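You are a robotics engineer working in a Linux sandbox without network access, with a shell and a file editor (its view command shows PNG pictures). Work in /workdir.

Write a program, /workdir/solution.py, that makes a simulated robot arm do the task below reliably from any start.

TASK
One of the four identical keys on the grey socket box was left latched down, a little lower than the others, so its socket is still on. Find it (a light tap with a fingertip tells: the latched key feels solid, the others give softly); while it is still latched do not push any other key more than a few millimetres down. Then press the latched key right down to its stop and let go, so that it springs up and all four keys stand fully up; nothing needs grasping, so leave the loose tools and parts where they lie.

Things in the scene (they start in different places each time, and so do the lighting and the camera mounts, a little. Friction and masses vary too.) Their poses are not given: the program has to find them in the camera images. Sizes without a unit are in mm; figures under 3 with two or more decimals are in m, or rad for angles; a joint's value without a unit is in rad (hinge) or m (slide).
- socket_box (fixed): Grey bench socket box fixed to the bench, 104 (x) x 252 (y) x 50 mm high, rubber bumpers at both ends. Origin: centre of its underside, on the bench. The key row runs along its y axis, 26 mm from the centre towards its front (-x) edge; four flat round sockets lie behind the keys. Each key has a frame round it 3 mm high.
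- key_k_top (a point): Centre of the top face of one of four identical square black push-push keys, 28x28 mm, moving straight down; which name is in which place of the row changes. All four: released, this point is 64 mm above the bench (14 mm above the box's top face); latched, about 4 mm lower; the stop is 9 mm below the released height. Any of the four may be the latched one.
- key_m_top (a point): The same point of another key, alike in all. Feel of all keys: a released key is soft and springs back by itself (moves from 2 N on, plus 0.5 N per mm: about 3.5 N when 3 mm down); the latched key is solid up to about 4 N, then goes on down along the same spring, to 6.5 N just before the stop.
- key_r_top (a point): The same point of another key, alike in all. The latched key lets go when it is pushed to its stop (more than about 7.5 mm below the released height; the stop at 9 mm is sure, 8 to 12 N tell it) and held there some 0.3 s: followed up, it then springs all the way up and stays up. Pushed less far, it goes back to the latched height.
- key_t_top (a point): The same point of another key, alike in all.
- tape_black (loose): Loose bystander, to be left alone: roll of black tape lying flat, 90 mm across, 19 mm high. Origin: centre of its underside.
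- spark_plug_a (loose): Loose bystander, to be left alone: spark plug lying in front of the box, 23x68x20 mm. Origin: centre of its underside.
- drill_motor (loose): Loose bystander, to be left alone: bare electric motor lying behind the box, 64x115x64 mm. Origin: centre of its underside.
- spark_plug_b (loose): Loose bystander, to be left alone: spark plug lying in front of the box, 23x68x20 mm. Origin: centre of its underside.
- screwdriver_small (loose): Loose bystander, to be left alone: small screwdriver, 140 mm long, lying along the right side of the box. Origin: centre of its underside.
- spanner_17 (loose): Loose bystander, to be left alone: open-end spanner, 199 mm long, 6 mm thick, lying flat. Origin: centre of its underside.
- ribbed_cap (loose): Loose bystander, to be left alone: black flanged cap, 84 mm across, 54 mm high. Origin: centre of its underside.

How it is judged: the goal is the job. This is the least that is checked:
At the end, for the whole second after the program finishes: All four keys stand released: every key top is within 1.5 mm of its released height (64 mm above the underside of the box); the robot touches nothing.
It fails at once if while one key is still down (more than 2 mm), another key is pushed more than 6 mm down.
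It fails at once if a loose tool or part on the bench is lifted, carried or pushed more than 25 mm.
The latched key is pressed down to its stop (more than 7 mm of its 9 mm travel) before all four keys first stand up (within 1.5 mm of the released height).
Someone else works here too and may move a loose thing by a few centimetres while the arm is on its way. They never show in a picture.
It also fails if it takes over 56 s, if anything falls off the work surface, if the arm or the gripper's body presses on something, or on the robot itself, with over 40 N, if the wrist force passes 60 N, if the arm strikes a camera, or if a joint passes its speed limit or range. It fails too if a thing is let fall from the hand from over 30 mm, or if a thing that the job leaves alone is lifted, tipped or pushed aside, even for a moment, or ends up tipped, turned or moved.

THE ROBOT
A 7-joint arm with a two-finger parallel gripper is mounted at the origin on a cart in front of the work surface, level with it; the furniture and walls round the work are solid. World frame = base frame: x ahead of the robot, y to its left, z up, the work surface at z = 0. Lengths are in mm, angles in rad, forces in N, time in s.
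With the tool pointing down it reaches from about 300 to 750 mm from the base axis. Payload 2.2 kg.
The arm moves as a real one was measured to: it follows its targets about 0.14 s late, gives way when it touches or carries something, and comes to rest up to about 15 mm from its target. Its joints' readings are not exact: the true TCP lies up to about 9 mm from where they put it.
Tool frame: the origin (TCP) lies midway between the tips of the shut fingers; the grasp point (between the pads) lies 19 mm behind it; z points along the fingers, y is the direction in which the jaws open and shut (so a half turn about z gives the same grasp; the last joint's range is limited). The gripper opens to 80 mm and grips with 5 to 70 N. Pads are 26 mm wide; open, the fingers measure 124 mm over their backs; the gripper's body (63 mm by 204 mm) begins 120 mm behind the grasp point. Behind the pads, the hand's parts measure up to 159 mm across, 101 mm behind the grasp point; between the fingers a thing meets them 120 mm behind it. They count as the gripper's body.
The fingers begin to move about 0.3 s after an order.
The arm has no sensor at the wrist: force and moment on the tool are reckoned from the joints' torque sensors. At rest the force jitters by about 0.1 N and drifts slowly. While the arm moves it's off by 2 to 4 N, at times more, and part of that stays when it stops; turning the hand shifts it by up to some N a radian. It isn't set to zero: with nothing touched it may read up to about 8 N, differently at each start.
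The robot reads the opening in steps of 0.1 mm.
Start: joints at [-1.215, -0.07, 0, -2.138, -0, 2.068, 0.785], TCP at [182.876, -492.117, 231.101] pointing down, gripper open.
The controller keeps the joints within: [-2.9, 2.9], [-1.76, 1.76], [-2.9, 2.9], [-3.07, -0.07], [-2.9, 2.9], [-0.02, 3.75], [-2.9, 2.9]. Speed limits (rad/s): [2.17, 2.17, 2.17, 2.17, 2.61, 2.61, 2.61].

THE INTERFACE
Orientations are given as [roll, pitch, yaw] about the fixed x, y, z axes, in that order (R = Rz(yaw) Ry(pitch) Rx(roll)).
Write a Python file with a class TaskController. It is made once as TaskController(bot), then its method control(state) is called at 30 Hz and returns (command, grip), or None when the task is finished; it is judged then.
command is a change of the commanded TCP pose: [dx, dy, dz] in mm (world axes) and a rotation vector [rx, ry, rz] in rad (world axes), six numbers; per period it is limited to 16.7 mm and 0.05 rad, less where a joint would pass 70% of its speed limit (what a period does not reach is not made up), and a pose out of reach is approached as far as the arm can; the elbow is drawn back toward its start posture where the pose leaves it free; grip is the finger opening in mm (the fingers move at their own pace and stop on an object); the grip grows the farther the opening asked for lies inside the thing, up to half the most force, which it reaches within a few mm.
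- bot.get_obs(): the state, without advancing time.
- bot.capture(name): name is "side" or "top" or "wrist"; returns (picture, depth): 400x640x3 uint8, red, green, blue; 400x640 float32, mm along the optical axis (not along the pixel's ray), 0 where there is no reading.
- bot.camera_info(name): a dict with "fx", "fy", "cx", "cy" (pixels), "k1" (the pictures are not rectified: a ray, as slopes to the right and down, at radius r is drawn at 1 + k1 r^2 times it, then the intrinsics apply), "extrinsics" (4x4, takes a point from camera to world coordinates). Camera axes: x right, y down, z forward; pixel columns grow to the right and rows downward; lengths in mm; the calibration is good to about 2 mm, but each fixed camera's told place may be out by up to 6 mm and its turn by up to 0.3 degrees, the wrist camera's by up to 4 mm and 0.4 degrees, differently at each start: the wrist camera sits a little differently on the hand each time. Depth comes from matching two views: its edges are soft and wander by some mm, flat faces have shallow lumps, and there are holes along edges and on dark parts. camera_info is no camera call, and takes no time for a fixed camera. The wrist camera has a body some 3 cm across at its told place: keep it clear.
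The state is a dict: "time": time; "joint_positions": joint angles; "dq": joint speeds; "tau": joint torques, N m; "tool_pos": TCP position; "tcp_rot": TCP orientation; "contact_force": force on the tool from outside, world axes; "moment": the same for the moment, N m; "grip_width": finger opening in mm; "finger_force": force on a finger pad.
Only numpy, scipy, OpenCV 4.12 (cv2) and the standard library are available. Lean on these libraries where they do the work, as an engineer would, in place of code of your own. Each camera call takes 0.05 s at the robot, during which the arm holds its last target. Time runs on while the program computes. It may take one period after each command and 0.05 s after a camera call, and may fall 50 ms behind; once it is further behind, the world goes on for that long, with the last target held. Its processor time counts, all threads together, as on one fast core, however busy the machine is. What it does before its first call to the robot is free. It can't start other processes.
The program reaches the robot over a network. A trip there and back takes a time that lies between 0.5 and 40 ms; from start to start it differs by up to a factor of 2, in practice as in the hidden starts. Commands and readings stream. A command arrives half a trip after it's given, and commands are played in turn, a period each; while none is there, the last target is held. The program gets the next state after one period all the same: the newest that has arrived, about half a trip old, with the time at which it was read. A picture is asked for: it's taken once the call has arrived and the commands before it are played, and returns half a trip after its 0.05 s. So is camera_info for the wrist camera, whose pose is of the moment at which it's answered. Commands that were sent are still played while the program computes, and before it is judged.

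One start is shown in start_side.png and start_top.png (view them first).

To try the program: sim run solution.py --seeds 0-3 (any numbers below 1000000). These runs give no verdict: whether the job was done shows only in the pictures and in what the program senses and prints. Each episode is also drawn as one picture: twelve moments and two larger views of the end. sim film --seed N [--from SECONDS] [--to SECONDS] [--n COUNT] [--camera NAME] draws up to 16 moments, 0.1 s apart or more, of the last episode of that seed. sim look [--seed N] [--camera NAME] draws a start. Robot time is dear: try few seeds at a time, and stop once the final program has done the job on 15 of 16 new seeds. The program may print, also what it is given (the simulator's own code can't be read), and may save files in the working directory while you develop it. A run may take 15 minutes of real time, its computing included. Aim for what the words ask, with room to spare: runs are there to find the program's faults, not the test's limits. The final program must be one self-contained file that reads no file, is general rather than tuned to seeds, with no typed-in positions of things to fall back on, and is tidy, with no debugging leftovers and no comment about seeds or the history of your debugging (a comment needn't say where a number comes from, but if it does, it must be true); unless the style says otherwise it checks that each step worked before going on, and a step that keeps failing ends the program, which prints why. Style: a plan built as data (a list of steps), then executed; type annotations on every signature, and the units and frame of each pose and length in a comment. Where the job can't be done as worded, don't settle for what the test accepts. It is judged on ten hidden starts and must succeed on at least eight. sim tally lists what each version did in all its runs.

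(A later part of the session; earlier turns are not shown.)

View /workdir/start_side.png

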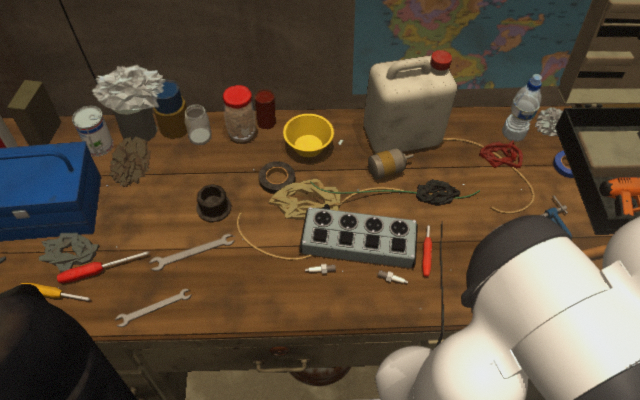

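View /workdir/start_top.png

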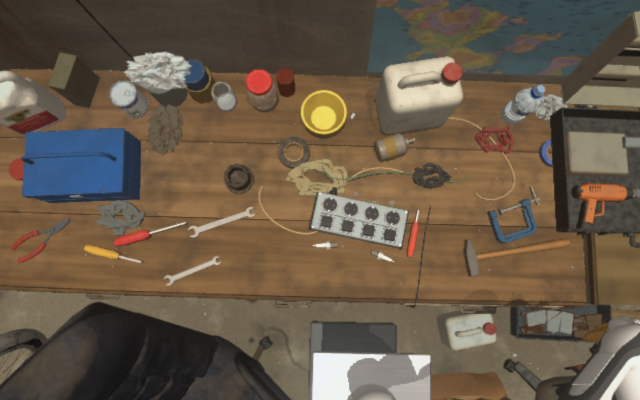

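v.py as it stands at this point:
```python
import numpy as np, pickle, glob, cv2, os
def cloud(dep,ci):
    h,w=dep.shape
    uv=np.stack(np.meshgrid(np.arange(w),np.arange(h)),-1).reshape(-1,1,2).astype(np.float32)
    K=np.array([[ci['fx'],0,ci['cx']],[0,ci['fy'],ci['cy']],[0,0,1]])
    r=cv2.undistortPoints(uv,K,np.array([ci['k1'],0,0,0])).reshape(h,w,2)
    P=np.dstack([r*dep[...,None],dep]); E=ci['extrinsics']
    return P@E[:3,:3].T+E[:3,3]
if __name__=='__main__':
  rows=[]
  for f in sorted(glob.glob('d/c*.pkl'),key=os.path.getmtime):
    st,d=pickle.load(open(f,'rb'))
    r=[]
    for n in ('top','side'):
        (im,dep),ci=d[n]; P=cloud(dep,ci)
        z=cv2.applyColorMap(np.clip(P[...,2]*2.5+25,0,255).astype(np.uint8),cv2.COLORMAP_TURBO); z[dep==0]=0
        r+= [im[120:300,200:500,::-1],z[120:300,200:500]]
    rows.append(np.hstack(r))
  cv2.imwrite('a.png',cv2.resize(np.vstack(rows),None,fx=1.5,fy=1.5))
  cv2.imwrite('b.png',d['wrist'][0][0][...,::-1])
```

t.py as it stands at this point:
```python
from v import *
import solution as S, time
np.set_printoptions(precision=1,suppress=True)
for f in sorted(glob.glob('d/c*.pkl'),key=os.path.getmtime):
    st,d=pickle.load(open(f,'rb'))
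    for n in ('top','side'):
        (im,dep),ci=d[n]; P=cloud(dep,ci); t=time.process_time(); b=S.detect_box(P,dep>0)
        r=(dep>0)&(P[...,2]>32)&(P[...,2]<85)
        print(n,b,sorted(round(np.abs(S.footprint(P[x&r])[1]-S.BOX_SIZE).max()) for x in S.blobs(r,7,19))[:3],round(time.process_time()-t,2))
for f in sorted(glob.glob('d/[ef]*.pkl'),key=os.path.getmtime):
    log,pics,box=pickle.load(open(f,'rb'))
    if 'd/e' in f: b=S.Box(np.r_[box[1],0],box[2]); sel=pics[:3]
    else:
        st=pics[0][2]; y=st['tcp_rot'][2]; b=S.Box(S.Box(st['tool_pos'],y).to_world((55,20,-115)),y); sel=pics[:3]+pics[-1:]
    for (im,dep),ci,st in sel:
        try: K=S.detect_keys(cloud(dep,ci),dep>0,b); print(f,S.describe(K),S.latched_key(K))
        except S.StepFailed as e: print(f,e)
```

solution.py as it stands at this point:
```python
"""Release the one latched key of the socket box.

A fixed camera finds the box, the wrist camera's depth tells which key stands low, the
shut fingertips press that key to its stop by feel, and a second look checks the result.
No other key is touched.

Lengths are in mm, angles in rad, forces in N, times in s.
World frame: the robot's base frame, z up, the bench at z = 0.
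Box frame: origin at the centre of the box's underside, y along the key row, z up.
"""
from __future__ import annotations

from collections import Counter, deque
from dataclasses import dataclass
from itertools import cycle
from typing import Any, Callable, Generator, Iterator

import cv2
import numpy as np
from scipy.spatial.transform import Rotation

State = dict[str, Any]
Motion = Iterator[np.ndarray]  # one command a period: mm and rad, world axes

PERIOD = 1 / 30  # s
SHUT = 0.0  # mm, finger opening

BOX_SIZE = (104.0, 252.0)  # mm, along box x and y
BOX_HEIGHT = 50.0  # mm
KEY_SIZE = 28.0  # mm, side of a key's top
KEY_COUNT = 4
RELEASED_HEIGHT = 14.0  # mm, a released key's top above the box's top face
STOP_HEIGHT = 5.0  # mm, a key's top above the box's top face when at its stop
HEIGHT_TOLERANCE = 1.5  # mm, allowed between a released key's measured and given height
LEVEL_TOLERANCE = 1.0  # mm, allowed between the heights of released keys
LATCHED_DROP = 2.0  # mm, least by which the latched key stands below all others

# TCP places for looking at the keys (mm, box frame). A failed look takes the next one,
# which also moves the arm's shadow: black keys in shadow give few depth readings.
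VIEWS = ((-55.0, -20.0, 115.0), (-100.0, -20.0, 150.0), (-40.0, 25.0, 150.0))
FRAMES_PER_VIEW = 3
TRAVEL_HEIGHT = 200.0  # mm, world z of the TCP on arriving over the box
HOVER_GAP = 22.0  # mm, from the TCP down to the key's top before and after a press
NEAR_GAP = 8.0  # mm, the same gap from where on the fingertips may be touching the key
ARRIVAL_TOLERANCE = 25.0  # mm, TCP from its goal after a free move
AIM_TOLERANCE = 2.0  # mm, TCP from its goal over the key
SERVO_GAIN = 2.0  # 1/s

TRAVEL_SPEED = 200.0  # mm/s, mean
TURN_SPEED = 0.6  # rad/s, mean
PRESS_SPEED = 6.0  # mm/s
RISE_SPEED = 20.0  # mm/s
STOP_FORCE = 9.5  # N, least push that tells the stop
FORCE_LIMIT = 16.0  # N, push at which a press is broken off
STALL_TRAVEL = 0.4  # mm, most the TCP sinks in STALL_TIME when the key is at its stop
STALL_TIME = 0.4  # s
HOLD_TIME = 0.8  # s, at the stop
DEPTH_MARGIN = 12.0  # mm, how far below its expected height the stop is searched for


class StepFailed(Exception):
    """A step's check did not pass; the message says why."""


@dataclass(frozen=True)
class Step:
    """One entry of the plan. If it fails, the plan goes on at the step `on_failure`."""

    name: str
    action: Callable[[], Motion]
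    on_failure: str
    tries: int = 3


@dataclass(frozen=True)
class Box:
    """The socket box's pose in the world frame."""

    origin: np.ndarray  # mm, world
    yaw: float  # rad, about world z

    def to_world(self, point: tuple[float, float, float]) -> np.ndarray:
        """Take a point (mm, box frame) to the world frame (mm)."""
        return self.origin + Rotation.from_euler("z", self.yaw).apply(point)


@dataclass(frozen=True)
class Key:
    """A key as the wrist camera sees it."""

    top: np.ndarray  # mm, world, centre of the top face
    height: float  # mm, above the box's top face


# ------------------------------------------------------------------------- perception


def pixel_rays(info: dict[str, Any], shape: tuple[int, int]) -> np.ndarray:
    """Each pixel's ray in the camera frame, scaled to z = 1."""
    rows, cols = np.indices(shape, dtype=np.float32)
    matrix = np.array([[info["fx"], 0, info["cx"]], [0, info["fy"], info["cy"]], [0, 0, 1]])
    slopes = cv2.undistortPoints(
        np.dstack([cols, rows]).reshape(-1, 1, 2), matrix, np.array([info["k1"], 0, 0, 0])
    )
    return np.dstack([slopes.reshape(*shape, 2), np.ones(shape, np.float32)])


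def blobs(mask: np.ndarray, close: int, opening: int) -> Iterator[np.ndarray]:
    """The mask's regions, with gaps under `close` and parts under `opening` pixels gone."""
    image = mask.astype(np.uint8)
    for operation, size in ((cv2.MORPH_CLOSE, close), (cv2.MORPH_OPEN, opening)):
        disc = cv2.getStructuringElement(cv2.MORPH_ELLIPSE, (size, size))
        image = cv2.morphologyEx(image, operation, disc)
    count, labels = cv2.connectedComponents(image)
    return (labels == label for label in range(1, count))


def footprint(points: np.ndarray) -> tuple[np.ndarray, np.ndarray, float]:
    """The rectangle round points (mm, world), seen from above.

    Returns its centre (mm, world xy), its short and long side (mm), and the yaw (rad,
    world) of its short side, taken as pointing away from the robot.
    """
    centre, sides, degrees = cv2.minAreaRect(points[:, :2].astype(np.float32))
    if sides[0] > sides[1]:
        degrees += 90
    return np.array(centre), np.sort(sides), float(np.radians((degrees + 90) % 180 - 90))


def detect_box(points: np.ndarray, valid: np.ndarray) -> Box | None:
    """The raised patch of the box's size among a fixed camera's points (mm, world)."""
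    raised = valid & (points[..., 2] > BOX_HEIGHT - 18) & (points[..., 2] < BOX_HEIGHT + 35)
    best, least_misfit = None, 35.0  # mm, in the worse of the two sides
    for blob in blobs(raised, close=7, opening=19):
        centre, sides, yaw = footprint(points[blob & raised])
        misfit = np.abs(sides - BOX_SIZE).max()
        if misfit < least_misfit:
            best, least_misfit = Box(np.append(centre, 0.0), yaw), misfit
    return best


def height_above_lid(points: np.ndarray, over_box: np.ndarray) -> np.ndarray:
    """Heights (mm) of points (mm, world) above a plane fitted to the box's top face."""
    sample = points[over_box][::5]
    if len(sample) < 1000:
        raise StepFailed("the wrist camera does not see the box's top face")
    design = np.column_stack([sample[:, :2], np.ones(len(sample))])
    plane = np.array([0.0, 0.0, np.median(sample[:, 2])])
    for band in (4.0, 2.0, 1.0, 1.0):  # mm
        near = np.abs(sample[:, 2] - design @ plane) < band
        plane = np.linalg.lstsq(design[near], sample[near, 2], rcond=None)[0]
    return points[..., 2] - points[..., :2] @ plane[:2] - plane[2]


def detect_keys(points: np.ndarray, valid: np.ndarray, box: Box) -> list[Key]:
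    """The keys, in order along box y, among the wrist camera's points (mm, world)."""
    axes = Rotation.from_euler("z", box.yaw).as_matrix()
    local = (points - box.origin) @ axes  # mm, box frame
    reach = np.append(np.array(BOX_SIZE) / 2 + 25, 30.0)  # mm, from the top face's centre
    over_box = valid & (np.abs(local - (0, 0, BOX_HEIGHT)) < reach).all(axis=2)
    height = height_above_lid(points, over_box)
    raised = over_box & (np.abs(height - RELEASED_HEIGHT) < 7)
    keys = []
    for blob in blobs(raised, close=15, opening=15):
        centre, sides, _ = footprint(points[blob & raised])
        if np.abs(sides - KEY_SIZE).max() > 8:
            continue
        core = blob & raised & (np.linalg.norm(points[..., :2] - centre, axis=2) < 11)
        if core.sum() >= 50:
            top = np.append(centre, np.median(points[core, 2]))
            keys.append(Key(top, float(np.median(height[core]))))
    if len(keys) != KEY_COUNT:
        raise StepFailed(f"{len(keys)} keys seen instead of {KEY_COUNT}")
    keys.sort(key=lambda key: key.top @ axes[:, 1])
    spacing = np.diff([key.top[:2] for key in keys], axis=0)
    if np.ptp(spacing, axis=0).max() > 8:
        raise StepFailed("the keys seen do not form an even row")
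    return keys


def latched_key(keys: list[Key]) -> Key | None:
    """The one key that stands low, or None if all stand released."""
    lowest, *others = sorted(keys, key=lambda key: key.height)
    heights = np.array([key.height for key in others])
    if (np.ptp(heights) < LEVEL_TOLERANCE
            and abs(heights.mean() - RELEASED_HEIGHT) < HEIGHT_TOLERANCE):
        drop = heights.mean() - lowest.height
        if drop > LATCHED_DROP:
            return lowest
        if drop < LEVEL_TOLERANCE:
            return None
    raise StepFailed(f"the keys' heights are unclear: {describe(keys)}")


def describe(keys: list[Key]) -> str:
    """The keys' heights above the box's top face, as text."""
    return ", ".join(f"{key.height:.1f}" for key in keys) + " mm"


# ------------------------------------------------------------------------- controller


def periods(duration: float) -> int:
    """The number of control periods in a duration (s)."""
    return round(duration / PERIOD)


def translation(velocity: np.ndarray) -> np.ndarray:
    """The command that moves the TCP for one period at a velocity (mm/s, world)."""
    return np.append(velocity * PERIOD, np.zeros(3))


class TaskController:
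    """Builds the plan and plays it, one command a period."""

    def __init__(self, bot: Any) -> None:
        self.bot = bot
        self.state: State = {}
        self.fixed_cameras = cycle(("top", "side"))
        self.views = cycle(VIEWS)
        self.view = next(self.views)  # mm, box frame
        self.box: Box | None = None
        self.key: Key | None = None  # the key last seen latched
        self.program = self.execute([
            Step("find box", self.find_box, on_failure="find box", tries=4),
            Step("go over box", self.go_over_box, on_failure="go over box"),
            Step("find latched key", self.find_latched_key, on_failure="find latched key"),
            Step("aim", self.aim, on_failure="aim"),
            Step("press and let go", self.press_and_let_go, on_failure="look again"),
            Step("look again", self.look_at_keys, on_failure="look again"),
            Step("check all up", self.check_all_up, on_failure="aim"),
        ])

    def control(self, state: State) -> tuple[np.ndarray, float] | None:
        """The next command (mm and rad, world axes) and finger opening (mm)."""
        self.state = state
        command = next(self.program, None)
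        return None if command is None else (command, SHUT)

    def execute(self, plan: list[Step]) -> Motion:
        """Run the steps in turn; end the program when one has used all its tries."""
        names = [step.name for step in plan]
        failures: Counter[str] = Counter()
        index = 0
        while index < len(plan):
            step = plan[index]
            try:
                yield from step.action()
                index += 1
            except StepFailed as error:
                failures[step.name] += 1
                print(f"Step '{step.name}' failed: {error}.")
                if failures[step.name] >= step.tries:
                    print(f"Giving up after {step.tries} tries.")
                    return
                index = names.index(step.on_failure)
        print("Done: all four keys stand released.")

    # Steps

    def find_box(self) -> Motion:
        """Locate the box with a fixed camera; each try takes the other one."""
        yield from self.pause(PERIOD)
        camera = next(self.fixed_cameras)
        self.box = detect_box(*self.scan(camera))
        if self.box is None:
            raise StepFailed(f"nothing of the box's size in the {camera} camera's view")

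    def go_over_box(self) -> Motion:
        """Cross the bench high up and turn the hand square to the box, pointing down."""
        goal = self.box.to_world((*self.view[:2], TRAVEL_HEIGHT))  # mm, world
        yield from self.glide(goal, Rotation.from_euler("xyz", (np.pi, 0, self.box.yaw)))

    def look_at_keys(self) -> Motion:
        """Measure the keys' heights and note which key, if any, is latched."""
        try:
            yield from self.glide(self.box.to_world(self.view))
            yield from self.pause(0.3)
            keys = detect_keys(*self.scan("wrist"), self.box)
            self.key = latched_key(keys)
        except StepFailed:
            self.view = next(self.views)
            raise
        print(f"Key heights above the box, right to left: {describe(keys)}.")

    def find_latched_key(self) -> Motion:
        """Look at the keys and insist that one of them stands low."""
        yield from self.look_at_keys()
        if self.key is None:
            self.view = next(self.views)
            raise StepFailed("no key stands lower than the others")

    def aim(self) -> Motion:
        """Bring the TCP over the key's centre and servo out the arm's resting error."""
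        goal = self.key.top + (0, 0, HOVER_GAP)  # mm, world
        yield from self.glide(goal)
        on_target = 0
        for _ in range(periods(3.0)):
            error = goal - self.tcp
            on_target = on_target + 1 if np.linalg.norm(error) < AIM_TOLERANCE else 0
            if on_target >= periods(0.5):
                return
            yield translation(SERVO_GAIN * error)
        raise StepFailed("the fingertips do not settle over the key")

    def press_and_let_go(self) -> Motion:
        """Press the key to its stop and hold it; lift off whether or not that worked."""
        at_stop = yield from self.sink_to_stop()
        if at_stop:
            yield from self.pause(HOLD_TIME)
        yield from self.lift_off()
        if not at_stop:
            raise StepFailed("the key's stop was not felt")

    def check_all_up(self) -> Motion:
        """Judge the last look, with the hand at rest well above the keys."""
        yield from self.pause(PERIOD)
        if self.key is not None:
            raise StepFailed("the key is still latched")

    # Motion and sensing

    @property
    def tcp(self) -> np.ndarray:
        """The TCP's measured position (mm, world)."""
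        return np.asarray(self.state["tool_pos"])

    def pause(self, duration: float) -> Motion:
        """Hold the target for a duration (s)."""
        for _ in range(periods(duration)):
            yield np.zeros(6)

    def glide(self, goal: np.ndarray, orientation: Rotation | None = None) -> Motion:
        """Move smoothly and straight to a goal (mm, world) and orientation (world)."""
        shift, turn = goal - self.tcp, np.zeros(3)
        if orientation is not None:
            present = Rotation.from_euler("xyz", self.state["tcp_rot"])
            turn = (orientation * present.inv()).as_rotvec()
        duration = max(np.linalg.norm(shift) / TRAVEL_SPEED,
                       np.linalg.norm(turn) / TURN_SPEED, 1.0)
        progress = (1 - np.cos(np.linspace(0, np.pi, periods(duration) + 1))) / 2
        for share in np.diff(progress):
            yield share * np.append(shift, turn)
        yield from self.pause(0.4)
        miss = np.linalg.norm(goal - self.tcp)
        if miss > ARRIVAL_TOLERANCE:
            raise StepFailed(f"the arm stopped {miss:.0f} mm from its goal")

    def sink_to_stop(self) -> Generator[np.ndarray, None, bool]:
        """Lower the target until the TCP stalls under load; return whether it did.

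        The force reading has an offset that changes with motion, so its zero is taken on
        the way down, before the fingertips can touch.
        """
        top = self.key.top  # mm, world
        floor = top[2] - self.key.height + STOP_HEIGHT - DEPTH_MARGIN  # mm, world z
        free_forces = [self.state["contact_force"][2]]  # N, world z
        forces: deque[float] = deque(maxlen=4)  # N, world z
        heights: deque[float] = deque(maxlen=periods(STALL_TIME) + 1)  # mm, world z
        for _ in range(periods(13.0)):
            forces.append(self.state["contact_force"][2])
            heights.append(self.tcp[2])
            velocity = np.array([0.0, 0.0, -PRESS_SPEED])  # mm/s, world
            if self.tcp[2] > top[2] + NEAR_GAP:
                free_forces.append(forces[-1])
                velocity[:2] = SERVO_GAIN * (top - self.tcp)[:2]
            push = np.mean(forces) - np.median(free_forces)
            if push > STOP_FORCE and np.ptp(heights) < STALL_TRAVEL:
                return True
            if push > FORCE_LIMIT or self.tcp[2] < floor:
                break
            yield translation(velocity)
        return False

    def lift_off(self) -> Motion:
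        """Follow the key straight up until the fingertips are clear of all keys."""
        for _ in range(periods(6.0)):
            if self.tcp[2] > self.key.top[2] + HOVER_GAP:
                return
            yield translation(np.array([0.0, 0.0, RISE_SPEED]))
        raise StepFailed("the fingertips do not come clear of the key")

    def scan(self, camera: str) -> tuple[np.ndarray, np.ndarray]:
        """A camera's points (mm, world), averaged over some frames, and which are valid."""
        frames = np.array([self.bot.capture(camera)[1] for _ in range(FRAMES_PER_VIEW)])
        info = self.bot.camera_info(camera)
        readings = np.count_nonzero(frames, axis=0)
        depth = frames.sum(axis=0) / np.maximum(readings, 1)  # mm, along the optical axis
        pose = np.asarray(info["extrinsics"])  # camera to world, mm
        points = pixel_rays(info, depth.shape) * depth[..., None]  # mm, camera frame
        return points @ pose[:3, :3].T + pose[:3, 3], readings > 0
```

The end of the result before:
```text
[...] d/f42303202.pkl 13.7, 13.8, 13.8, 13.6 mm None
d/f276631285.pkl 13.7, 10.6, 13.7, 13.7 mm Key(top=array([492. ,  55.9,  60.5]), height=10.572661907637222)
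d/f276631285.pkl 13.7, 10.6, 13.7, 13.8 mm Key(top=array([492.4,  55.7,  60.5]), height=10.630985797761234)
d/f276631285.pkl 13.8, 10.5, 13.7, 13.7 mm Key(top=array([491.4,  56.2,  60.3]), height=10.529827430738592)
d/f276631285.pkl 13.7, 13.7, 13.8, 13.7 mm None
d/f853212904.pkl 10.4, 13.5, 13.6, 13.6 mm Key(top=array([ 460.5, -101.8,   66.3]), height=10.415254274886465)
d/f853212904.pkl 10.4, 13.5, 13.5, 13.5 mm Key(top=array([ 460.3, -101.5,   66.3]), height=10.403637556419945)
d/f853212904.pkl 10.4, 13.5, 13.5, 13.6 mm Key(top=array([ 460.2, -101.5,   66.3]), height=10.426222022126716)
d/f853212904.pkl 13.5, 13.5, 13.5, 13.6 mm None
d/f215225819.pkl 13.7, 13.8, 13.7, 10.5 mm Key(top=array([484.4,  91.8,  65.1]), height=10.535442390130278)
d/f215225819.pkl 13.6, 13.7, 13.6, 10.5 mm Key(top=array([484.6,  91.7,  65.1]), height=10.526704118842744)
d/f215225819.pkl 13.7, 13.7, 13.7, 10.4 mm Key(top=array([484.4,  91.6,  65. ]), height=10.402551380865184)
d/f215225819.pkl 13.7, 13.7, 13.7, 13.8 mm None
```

```bash
cd /workdir; cat > t2.py <<'E'
from v import *
import solution as S
np.set_printoptions(precision=1,suppress=True)
T=[]
for f in sorted(glob.glob('d/c*.pkl'),key=os.path.getmtime):
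    st,d=pickle.load(open(f,'rb'))
    for n in ('top','side'):
        (im,dep),ci=d[n]; P=cloud(dep,ci); im=im.copy()
        r=(dep>0)&(P[...,2]>32)&(P[...,2]<85)
        for x in S.blobs(r,7,19):
            c,s,y=S.footprint(P[x&r]); m=np.abs(s-S.BOX_SIZE).max()
            cv2.drawContours(im,cv2.findContours(x.astype(np.uint8),0,1)[0],-1,(0,255,0))
            if m<100: print(n,c,s,np.percentile(P[x&r][:,2],[10,50,90]),round((x&r).sum()/x.sum(),2))
        T.append(im[...,::-1])
cv2.imwrite('a.png',np.vstack([np.hstack(T[2:4]),np.hstack(T[8:10])]))
E
python3 t2.py
```

View /workdir/a.png

```text
top [ 797.9 -648.8] [104.3 211.1] [35.3 45.6 79.8] 0.81
top [512.6  -3.1] [109.9 257.9] [42.1 49.5 57.6] 0.99
side [889.4 445.8] [ 98.7 154.4] [40.5 62.4 76. ] 0.93
side [503.2   0.6] [107.  251.2] [37.1 42.9 50.8] 0.96
top [ 808.3 -636.4] [116.8 259.5] [37.6 48.3 80.2] 0.84
top [495.6 119.6] [111.1 258. ] [44.6 52.9 60.8] 0.99
side [503.  109.8] [115.1 252.8] [38.5 45.7 53.1] 0.98
top [ 806.5 -650.1] [ 90.8 237.8] [42.9 50.6 74.6] 0.91
top [477.9 -17.2] [111.8 256.5] [45.1 53.4 62.4] 0.99
side [482.8 -12. ] [120.7 258.2] [43.  54.9 61.8] 0.95
top [ 798.5 -655.6] [ 79.4 255.7] [41.2 48.2 73.9] 0.93
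top [489.1  30.6] [115.6 262.3] [47.3 57.3 64.8] 0.99
side [770.7 611.4] [ 77.7 154.7] [36.  45.7 58.5] 0.96
side [ 605.9 -575. ] [100.3 180.9] [53.9 74.6 83.4] 0.86
side [492.5  37.5] [123.2 263.5] [43.1 52.7 59.8] 0.96
top [ 808.8 -627.3] [115.9 323.5] [41.1 49.9 76.3] 0.85
top [510.8  87. ] [125.1 261.1] [43.4 54.2 62.9] 0.98
side [520.   88.7] [137.6 264.2] [41.3 55.5 62.8] 0.95
top [515.4  38.6] [109.2 250.3] [38.9 45.5 54.5] 0.99
side [520.3  39.3] [120.6 258.6] [39.6 47.1 54.7] 0.98
```

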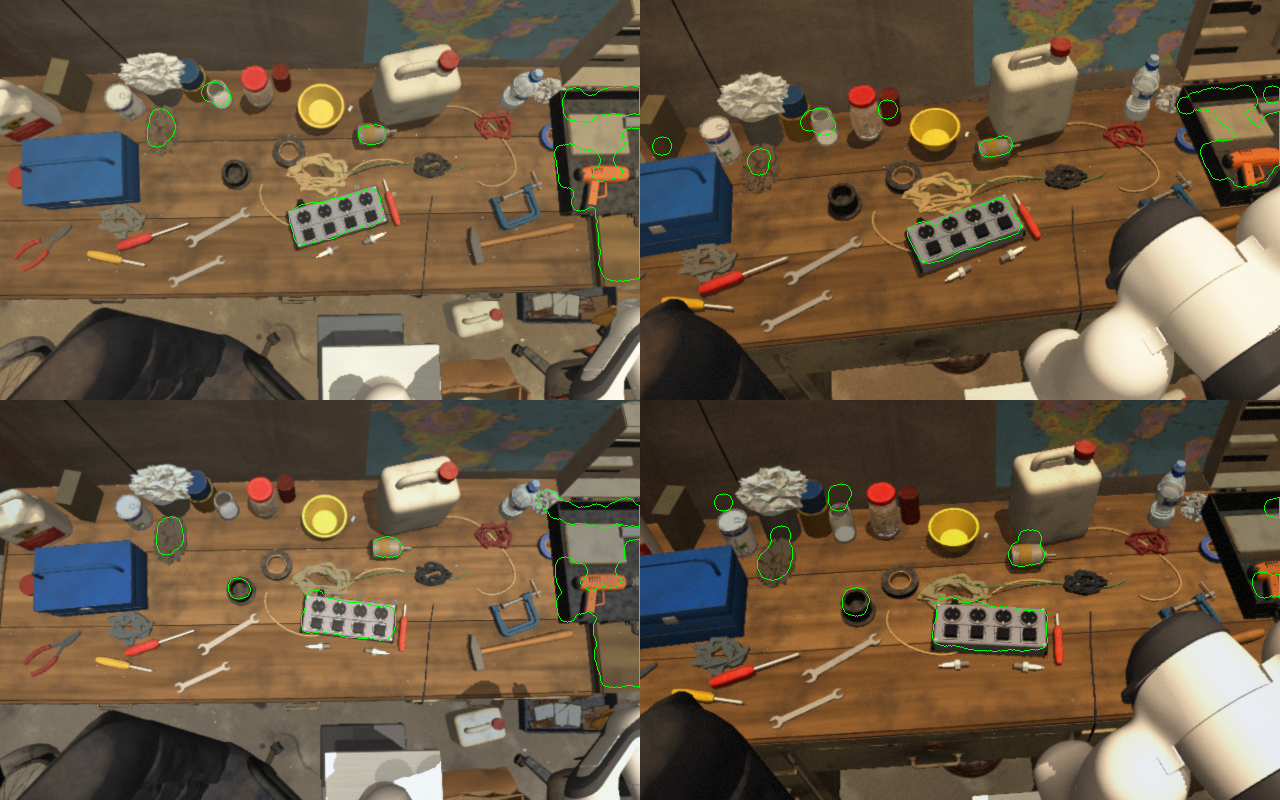

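```bash
cd /workdir; python3 - <<'E'
s=open('solution.py').read()
s=s.replace('''    """The raised patch of the box's size among a fixed camera's points (mm, world)."""
    raised = valid & (points[..., 2] > BOX_HEIGHT - 18) & (points[..., 2] < BOX_HEIGHT + 35)
''','''    """The box-sized raised patch in reach among a fixed camera's points (mm, world)."""
    in_reach = valid & (np.linalg.norm(points[..., :2], axis=2) < REACH + BOX_SIZE[1] / 2)
    bench = np.median(points[in_reach & (np.abs(points[..., 2]) < 20), 2])  # mm, world z
    height = points[..., 2] - bench
    raised = in_reach & (height > BOX_HEIGHT - 14) & (height < BOX_HEIGHT + 35)
''')
s=s.replace("        if misfit < least_misfit:","        if misfit < least_misfit and np.linalg.norm(centre) < REACH:")
s=s.replace("SHUT = 0.0  # mm, finger opening\n","SHUT = 0.0  # mm, finger opening\nREACH = 750.0  # mm, from the base axis\n")
open('solution.py','w').write(s)
E
python3 t.py | head -12 | cut -c1-75; sim run solution.py --seeds 10-13
```

```text
top Box(origin=array([511.7,  -3.3,   0. ]), yaw=-0.327357625405303) [6, 41
side Box(origin=array([504.4,  -0.9,   0. ]), yaw=-0.3161558372282117) [3, 
top Box(origin=array([495.1, 119.8,   0. ]), yaw=0.21086158832715143) [7, 1
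side Box(origin=array([503. , 109.8,   0. ]), yaw=0.27485754905883725) [11,
top Box(origin=array([476.3, -15.7,   0. ]), yaw=0.10346423279087713) [8, 1
side Box(origin=array([478.8,  -8.1,   0. ]), yaw=0.05429721073956484) [17,
top Box(origin=array([489.1,  30.7,   0. ]), yaw=0.22004430092379915) [12, 
side Box(origin=array([487.9,  38.9,   0. ]), yaw=0.22095655011044896) [19,
top Box(origin=array([514.1,  87.6,   0. ]), yaw=-0.1543481615074499) [21, 
side Box(origin=array([512. ,  90.9,   0. ]), yaw=-0.1687376203513115) [34,
top Box(origin=array([515.8,  39.2,   0. ]), yaw=-0.30105251805415434) [5, 
side Box(origin=array([520. ,  39.4,   0. ]), yaw=-0.26303362980634665) [17
seed 10: ran (21.17 s, 0.19 s of it while the program computed)
  peaks (forces smoothed over 0.04 s; joint_speed as a share of its limit): {'wrist_N': 9.36, 'joint_speed': 0.22}
  printed:
    Key heights above the box, right to left: 10.6, 13.7, 13.8, 13.7 mm.
    Key heights above the box, right to left: 13.8, 13.8, 13.8, 13.7 mm.
    Done: all four keys stand released.
seed 11: ran (21.82 s, 0.21 s of it while the program computed)
  peaks (forces smoothed over 0.04 s; joint_speed as a share of its limit): {'wrist_N': 11.51, 'joint_speed': 0.25}
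  printed:
    Key heights above the box, right to left: 13.7, 10.7, 13.9, 13.8 mm.
    Key heights above the box, right to left: 13.7, 13.8, 13.9, 13.9 mm.
    Done: all four keys stand released.
seed 12: ran (23.28 s, 0.21 s of it while the program computed)
  peaks (forces smoothed over 0.04 s; joint_speed as a share of its limit): {'wrist_N': 11.76, 'joint_speed': 0.27}
  printed:
    Key heights above the box, right to left: 10.5, 13.7, 13.7, 13.6 mm.
    Key heights above the box, right to left: 13.7, 13.7, 13.7, 13.6 mm.
    Done: all four keys stand released.
seed 13: ran (23.47 s, 0.14 s of it while the program computed)
  peaks (forces smoothed over 0.04 s; joint_speed as a share of its limit): {'wrist_N': 12.51, 'joint_speed': 0.25}
  printed:
    Key heights above the box, right to left: 13.7, 13.8, 13.9, 10.7 mm.
    Key heights above the box, right to left: 13.7, 13.7, 13.9, 13.7 mm.
    Done: all four keys stand released.
seed 10 drawn, picture: /workdir/pics/film_17_10.png
seed 11 drawn, picture: /workdir/pics/film_17_11.png
seed 12 drawn, picture: /workdir/pics/film_17_12.png
seed 13 drawn, picture: /workdir/pics/film_17_13.png
4 run
```

View /workdir/pics/film_17_13.png

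```bash
cd /workdir; sed -n 1,105p solution.py; awk 'length>100' solution.py
```

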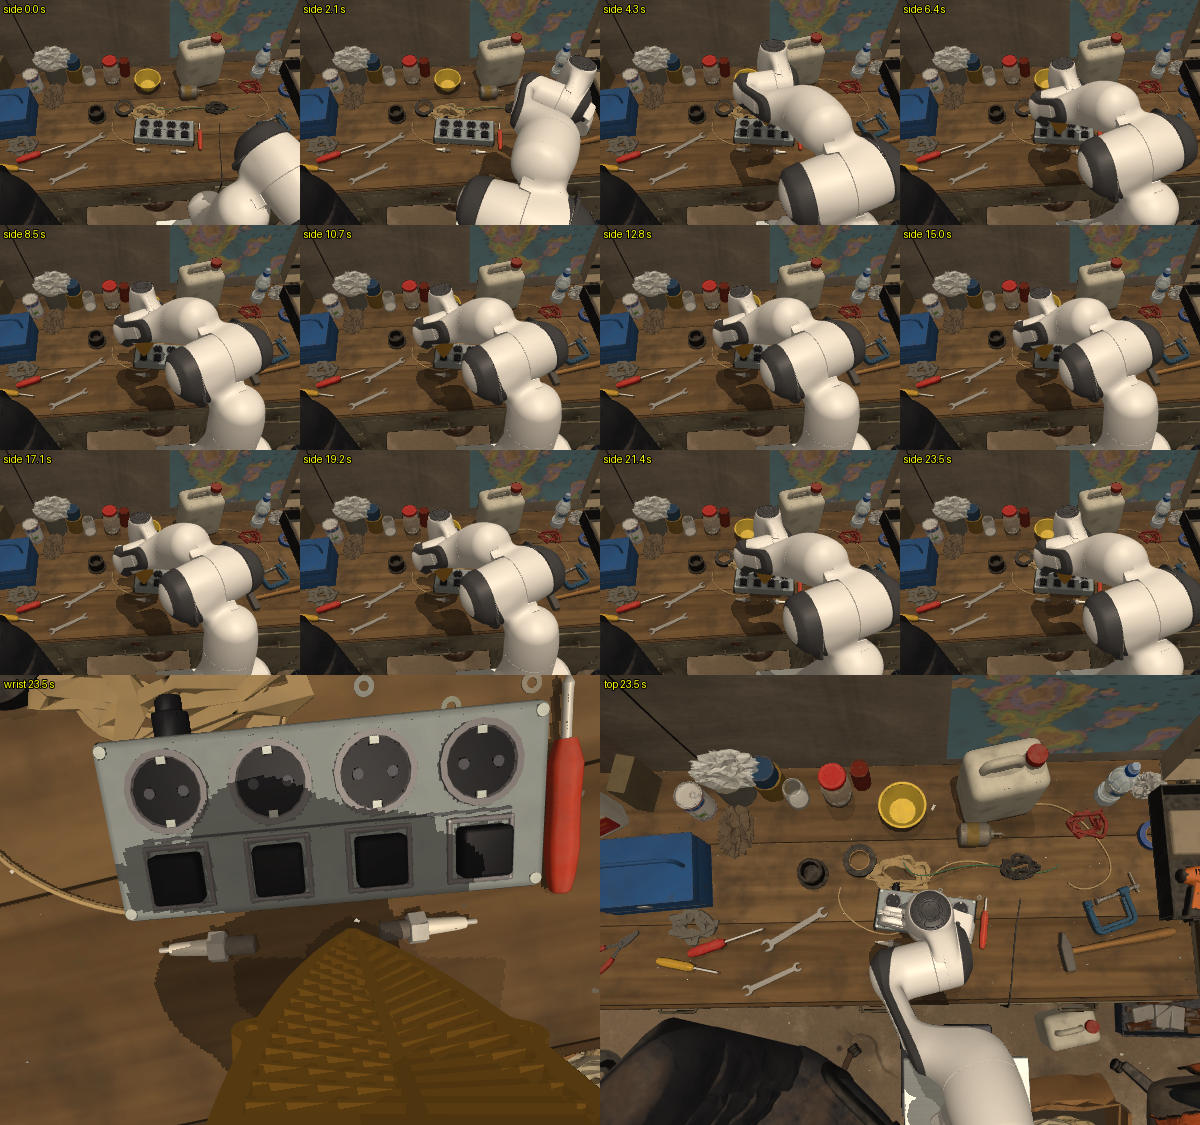

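```text
"""Release the one latched key of the socket box.

A fixed camera finds the box, the wrist camera's depth tells which key stands low, the
shut fingertips press that key to its stop by feel, and a second look checks the result.
No other key is touched.

Lengths are in mm, angles in rad, forces in N, times in s.
World frame: the robot's base frame, z up, the bench at z = 0.
Box frame: origin at the centre of the box's underside, y along the key row, z up.
"""
from __future__ import annotations

from collections import Counter, deque
from dataclasses import dataclass
from itertools import cycle
from typing import Any, Callable, Generator, Iterator

import cv2
import numpy as np
from scipy.spatial.transform import Rotation

State = dict[str, Any]
Motion = Iterator[np.ndarray]  # one command a period: mm and rad, world axes

PERIOD = 1 / 30  # s
SHUT = 0.0  # mm, finger opening
REACH = 750.0  # mm, from the base axis

BOX_SIZE = (104.0, 252.0)  # mm, along box x and y
BOX_HEIGHT = 50.0  # mm
KEY_SIZE = 28.0  # mm, side of a key's top
KEY_COUNT = 4
RELEASED_HEIGHT = 14.0  # mm, a released key's top above the box's top face
STOP_HEIGHT = 5.0  # mm, a key's top above the box's top face when at its stop
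HEIGHT_TOLERANCE = 1.5  # mm, allowed between a released key's measured and given height
LEVEL_TOLERANCE = 1.0  # mm, allowed between the heights of released keys
LATCHED_DROP = 2.0  # mm, least by which the latched key stands below all others

# TCP places for looking at the keys (mm, box frame). A failed look takes the next one,
# which also moves the arm's shadow: black keys in shadow give few depth readings.
VIEWS = ((-55.0, -20.0, 115.0), (-100.0, -20.0, 150.0), (-40.0, 25.0, 150.0))
FRAMES_PER_VIEW = 3
TRAVEL_HEIGHT = 200.0  # mm, world z of the TCP on arriving over the box
HOVER_GAP = 22.0  # mm, from the TCP down to the key's top before and after a press
NEAR_GAP = 8.0  # mm, the same gap from where on the fingertips may be touching the key
ARRIVAL_TOLERANCE = 25.0  # mm, TCP from its goal after a free move
AIM_TOLERANCE = 2.0  # mm, TCP from its goal over the key
SERVO_GAIN = 2.0  # 1/s

TRAVEL_SPEED = 200.0  # mm/s, mean
TURN_SPEED = 0.6  # rad/s, mean
PRESS_SPEED = 6.0  # mm/s
RISE_SPEED = 20.0  # mm/s
STOP_FORCE = 9.5  # N, least push that tells the stop
FORCE_LIMIT = 16.0  # N, push at which a press is broken off
STALL_TRAVEL = 0.4  # mm, most the TCP sinks in STALL_TIME when the key is at its stop
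STALL_TIME = 0.4  # s
HOLD_TIME = 0.8  # s, at the stop
DEPTH_MARGIN = 12.0  # mm, how far below its expected height the stop is searched for


class StepFailed(Exception):
    """A step's check did not pass; the message says why."""


@dataclass(frozen=True)
class Step:
    """One entry of the plan. If it fails, the plan goes on at the step `on_failure`."""

    name: str
    action: Callable[[], Motion]
    on_failure: str
    tries: int = 3


@dataclass(frozen=True)
class Box:
    """The socket box's pose in the world frame."""

    origin: np.ndarray  # mm, world
    yaw: float  # rad, about world z

    def to_world(self, point: tuple[float, float, float]) -> np.ndarray:
        """Take a point (mm, box frame) to the world frame (mm)."""
        return self.origin + Rotation.from_euler("z", self.yaw).apply(point)


@dataclass(frozen=True)
class Key:
    """A key as the wrist camera sees it."""

    top: np.ndarray  # mm, world, centre of the top face
    height: float  # mm, above the box's top face


# ------------------------------------------------------------------------- perception


def pixel_rays(info: dict[str, Any], shape: tuple[int, int]) -> np.ndarray:
    """Each pixel's ray in the camera frame, scaled to z = 1."""
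    rows, cols = np.indices(shape, dtype=np.float32)
    matrix = np.array([[info["fx"], 0, info["cx"]], [0, info["fy"], info["cy"]], [0, 0, 1]])
    slopes = cv2.undistortPoints(
        np.dstack([cols, rows]).reshape(-1, 1, 2), matrix, np.array([info["k1"], 0, 0, 0])
    )
```

```bash
cd /workdir; cp solution.py inj.py; cat >> inj.py <<'E'

_Base=TaskController; _db,_dk=detect_box,detect_keys; N=Counter()
def detect_box(*a):
    N['b']+=1
    return None if N['b']==1 else _db(*a)
def detect_keys(*a):
    N['k']+=1; k=_dk(*a)
    if N['k'] in (1,3): raise StepFailed('injected; saw '+describe(k))
    return k
class TaskController(_Base):
    def sink_to_stop(self):
        global FORCE_LIMIT
        N['p']+=1; FORCE_LIMIT=3.0 if N['p']==1 else 16.0
        return (yield from super().sink_to_stop())
E
sim run inj.py --seeds 20-21
```

```text
seed 20: ran (38.28 s, 0.42 s of it while the program computed)
  peaks (forces smoothed over 0.04 s; joint_speed as a share of its limit): {'wrist_N': 10.61, 'joint_speed': 0.27}
  printed:
    Step 'find box' failed: nothing of the box's size in the top camera's view.
    Step 'find latched key' failed: injected; saw 13.7, 13.7, 10.6, 13.7 mm.
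    Key heights above the box, right to left: 13.8, 13.7, 10.8, 13.8 mm.
    Step 'press and let go' failed: the key's stop was not felt.
    Step 'look again' failed: injected; saw 13.8, 13.7, 10.5, 13.7 mm.
    Key heights above the box, right to left: 13.7, 13.7, 10.5, 13.7 mm.
    Step 'check all up' failed: the key is still latched.
    Key heights above the box, right to left: 13.6, 13.6, 13.8, 13.7 mm.
    Done: all four keys stand released.
seed 21: ran (38.89 s, 0.34 s of it while the program computed)
  peaks (forces smoothed over 0.04 s; joint_speed as a share of its limit): {'wrist_N': 10.85, 'joint_speed': 0.36}
  printed:
    Step 'find box' failed: nothing of the box's size in the top camera's view.
    Step 'find latched key' failed: injected; saw 13.8, 13.8, 13.9, 10.7 mm.
    Key heights above the box, right to left: 13.9, 13.8, 13.9, 10.7 mm.
    Step 'press and let go' failed: the key's stop was not felt.
    Step 'look again' failed: injected; saw 14.0, 13.8, 13.8, 9.2 mm.
    Key heights above the box, right to left: 13.7, 13.7, 14.0, 9.3 mm.
    Step 'check all up' failed: the key is still latched.
    Key heights above the box, right to left: 13.6, 13.7, 13.8, 13.9 mm.
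    Done: all four keys stand released.
seed 20 drawn, picture: /workdir/pics/film_19_20.png
seed 21 drawn, picture: /workdir/pics/film_19_21.png
2 run
```

```bash
cd /workdir; sim run solution.py --seeds 100-107 | grep -v drawn
```

```text
seed 100: ran (22.54 s, 0.21 s of it while the program computed)
  peaks (forces smoothed over 0.04 s; joint_speed as a share of its limit): {'wrist_N': 10.27, 'joint_speed': 0.24}
  printed:
    Key heights above the box, right to left: 13.6, 13.7, 13.8, 10.7 mm.
    Key heights above the box, right to left: 13.7, 13.7, 13.8, 13.7 mm.
    Done: all four keys stand released.
seed 101: ran (22.54 s, 0.22 s of it while the program computed)
  peaks (forces smoothed over 0.04 s; joint_speed as a share of its limit): {'wrist_N': 10.28, 'joint_speed': 0.23}
  printed:
    Key heights above the box, right to left: 10.7, 13.8, 13.8, 13.8 mm.
    Key heights above the box, right to left: 13.7, 13.7, 13.8, 13.7 mm.
    Done: all four keys stand released.
seed 102: ran (21.52 s, 0.21 s of it while the program computed)
  peaks (forces smoothed over 0.04 s; joint_speed as a share of its limit): {'wrist_N': 10.74, 'joint_speed': 0.25}
  printed:
    Key heights above the box, right to left: 13.7, 13.7, 10.7, 13.7 mm.
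    Key heights above the box, right to left: 13.6, 13.7, 13.8, 13.8 mm.
    Done: all four keys stand released.
seed 103: ran (22.12 s, 0.14 s of it while the program computed)
  peaks (forces smoothed over 0.04 s; joint_speed as a share of its limit): {'wrist_N': 10.86, 'joint_speed': 0.25}
  printed:
    Key heights above the box, right to left: 13.7, 10.7, 13.8, 13.8 mm.
    Key heights above the box, right to left: 13.7, 13.7, 13.8, 13.8 mm.
    Done: all four keys stand released.
seed 104: ran (20.94 s, 0.2 s of it while the program computed)
  peaks (forces smoothed over 0.04 s; joint_speed as a share of its limit): {'wrist_N': 10.2, 'joint_speed': 0.23}
  printed:
    Key heights above the box, right to left: 13.9, 13.8, 13.8, 10.6 mm.
    Key heights above the box, right to left: 13.8, 13.8, 13.9, 13.7 mm.
    Done: all four keys stand released.
seed 105: ran (21.82 s, 0.16 s of it while the program computed)
  peaks (forces smoothed over 0.04 s; joint_speed as a share of its limit): {'wrist_N': 10.02, 'joint_speed': 0.24}
  printed:
    Key heights above the box, right to left: 13.7, 13.7, 13.9, 10.7 mm.
    Key heights above the box, right to left: 13.7, 13.8, 13.8, 13.8 mm.
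    Done: all four keys stand released.
seed 106: ran (23.05 s, 0.17 s of it while the program computed)
  peaks (forces smoothed over 0.04 s; joint_speed as a share of its limit): {'wrist_N': 11.32, 'joint_speed': 0.23}
  printed:
    Key heights above the box, right to left: 13.7, 13.7, 10.6, 13.6 mm.
    Key heights above the box, right to left: 13.6, 13.6, 13.6, 13.7 mm.
    Done: all four keys stand released.
seed 107: ran (21.34 s, 0.14 s of it while the program computed)
  peaks (forces smoothed over 0.04 s; joint_speed as a share of its limit): {'wrist_N': 9.29, 'joint_speed': 0.24}
  printed:
    Key heights above the box, right to left: 10.6, 13.8, 13.8, 13.8 mm.
    Key heights above the box, right to left: 13.7, 13.8, 13.8, 13.7 mm.
    Done: all four keys stand released.
8 run
```

```bash
cd /workdir; sim run solution.py --seeds 108-115 | grep -v drawn; sim tally; python3 - <<'E'
import cv2,glob,numpy as np
T=[cv2.resize(cv2.imread(glob.glob(f'pics/film_*_{s}.png')[0])[675:,:600],(450,338)) for s in range(100,116)]
cv2.imwrite('a.png',np.vstack([np.hstack(T[i:i+4]) for i in range(0,16,4)]))
E
```

View /workdir/a.png

```text
seed 108: ran (21.27 s, 0.15 s of it while the program computed)
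  peaks (forces smoothed over 0.04 s; joint_speed as a share of its limit): {'wrist_N': 8.97, 'joint_speed': 0.24}
  printed:
    Key heights above the box, right to left: 13.8, 13.7, 13.7, 10.7 mm.
    Key heights above the box, right to left: 13.8, 13.7, 13.7, 13.8 mm.
    Done: all four keys stand released.
seed 109: ran (22.54 s, 0.2 s of it while the program computed)
  peaks (forces smoothed over 0.04 s; joint_speed as a share of its limit): {'wrist_N': 9.36, 'joint_speed': 0.25}
  printed:
    Key heights above the box, right to left: 13.7, 13.7, 13.5, 10.5 mm.
    Key heights above the box, right to left: 13.6, 13.7, 13.5, 13.6 mm.
    Done: all four keys stand released.
seed 110: ran (22.59 s, 0.21 s of it while the program computed)
  peaks (forces smoothed over 0.04 s; joint_speed as a share of its limit): {'wrist_N': 10.16, 'joint_speed': 0.24}
  printed:
    Key heights above the box, right to left: 13.7, 13.7, 13.8, 10.6 mm.
    Key heights above the box, right to left: 13.6, 13.7, 13.8, 13.7 mm.
    Done: all four keys stand released.
seed 111: ran (22.37 s, 0.22 s of it while the program computed)
  peaks (forces smoothed over 0.04 s; joint_speed as a share of its limit): {'wrist_N': 11.84, 'joint_speed': 0.24}
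  printed:
    Key heights above the box, right to left: 10.7, 13.8, 13.7, 13.7 mm.
    Key heights above the box, right to left: 13.7, 13.7, 13.7, 13.7 mm.
    Done: all four keys stand released.
seed 112: ran (21.96 s, 0.21 s of it while the program computed)
  peaks (forces smoothed over 0.04 s; joint_speed as a share of its limit): {'wrist_N': 9.44, 'joint_speed': 0.25}
  printed:
    Key heights above the box, right to left: 13.6, 10.6, 13.7, 13.8 mm.
    Key heights above the box, right to left: 13.7, 13.7, 13.7, 13.8 mm.
    Done: all four keys stand released.
seed 113: ran (21.66 s, 0.21 s of it while the program computed)
  peaks (forces smoothed over 0.04 s; joint_speed as a share of its limit): {'wrist_N': 10.53, 'joint_speed': 0.24}
  printed:
    Key heights above the box, right to left: 13.8, 10.6, 13.8, 13.8 mm.
    Key heights above the box, right to left: 13.8, 13.8, 13.8, 13.9 mm.
    Done: all four keys stand released.
seed 114: ran (22.02 s, 0.21 s of it while the program computed)
  peaks (forces smoothed over 0.04 s; joint_speed as a share of its limit): {'wrist_N': 10.7, 'joint_speed': 0.23}
  printed:
    Key heights above the box, right to left: 10.6, 13.7, 13.6, 13.5 mm.
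    Key heights above the box, right to left: 13.7, 13.7, 13.6, 13.5 mm.
    Done: all four keys stand released.
seed 115: ran (20.87 s, 0.15 s of it while the program computed)
  peaks (forces smoothed over 0.04 s; joint_speed as a share of its limit): {'wrist_N': 9.37, 'joint_speed': 0.25}
  printed:
    Key heights above the box, right to left: 13.7, 13.7, 13.7, 10.7 mm.
    Key heights above the box, right to left: 13.8, 13.8, 13.7, 13.8 mm.
    Done: all four keys stand released.
8 run
version 1, cap.py: 6 runs, on seeds 0-5; peak wrist force 0 N, highest fall 0 mm, largest shift of a thing to be left alone 0 mm
version 2, ex.py: 3 runs, on seeds 0-2; peak wrist force 1 N, highest fall 0 mm, largest shift of a thing to be left alone 0 mm
version 3, ex2.py: 4 runs, on seeds 3-6; peak wrist force 14 N, highest fall 5 mm, largest shift of a thing to be left alone 37 mm
version 4, solution.py as it stands: 20 runs, on seeds 10-13,100-115; peak wrist force 12 N, highest fall 6 mm, largest shift of a thing to be left alone 38 mm
version 5, inj.py: 2 runs, on seeds 20-21; peak wrist force 11 N, highest fall 3 mm, largest shift of a thing to be left alone 37 mm
```

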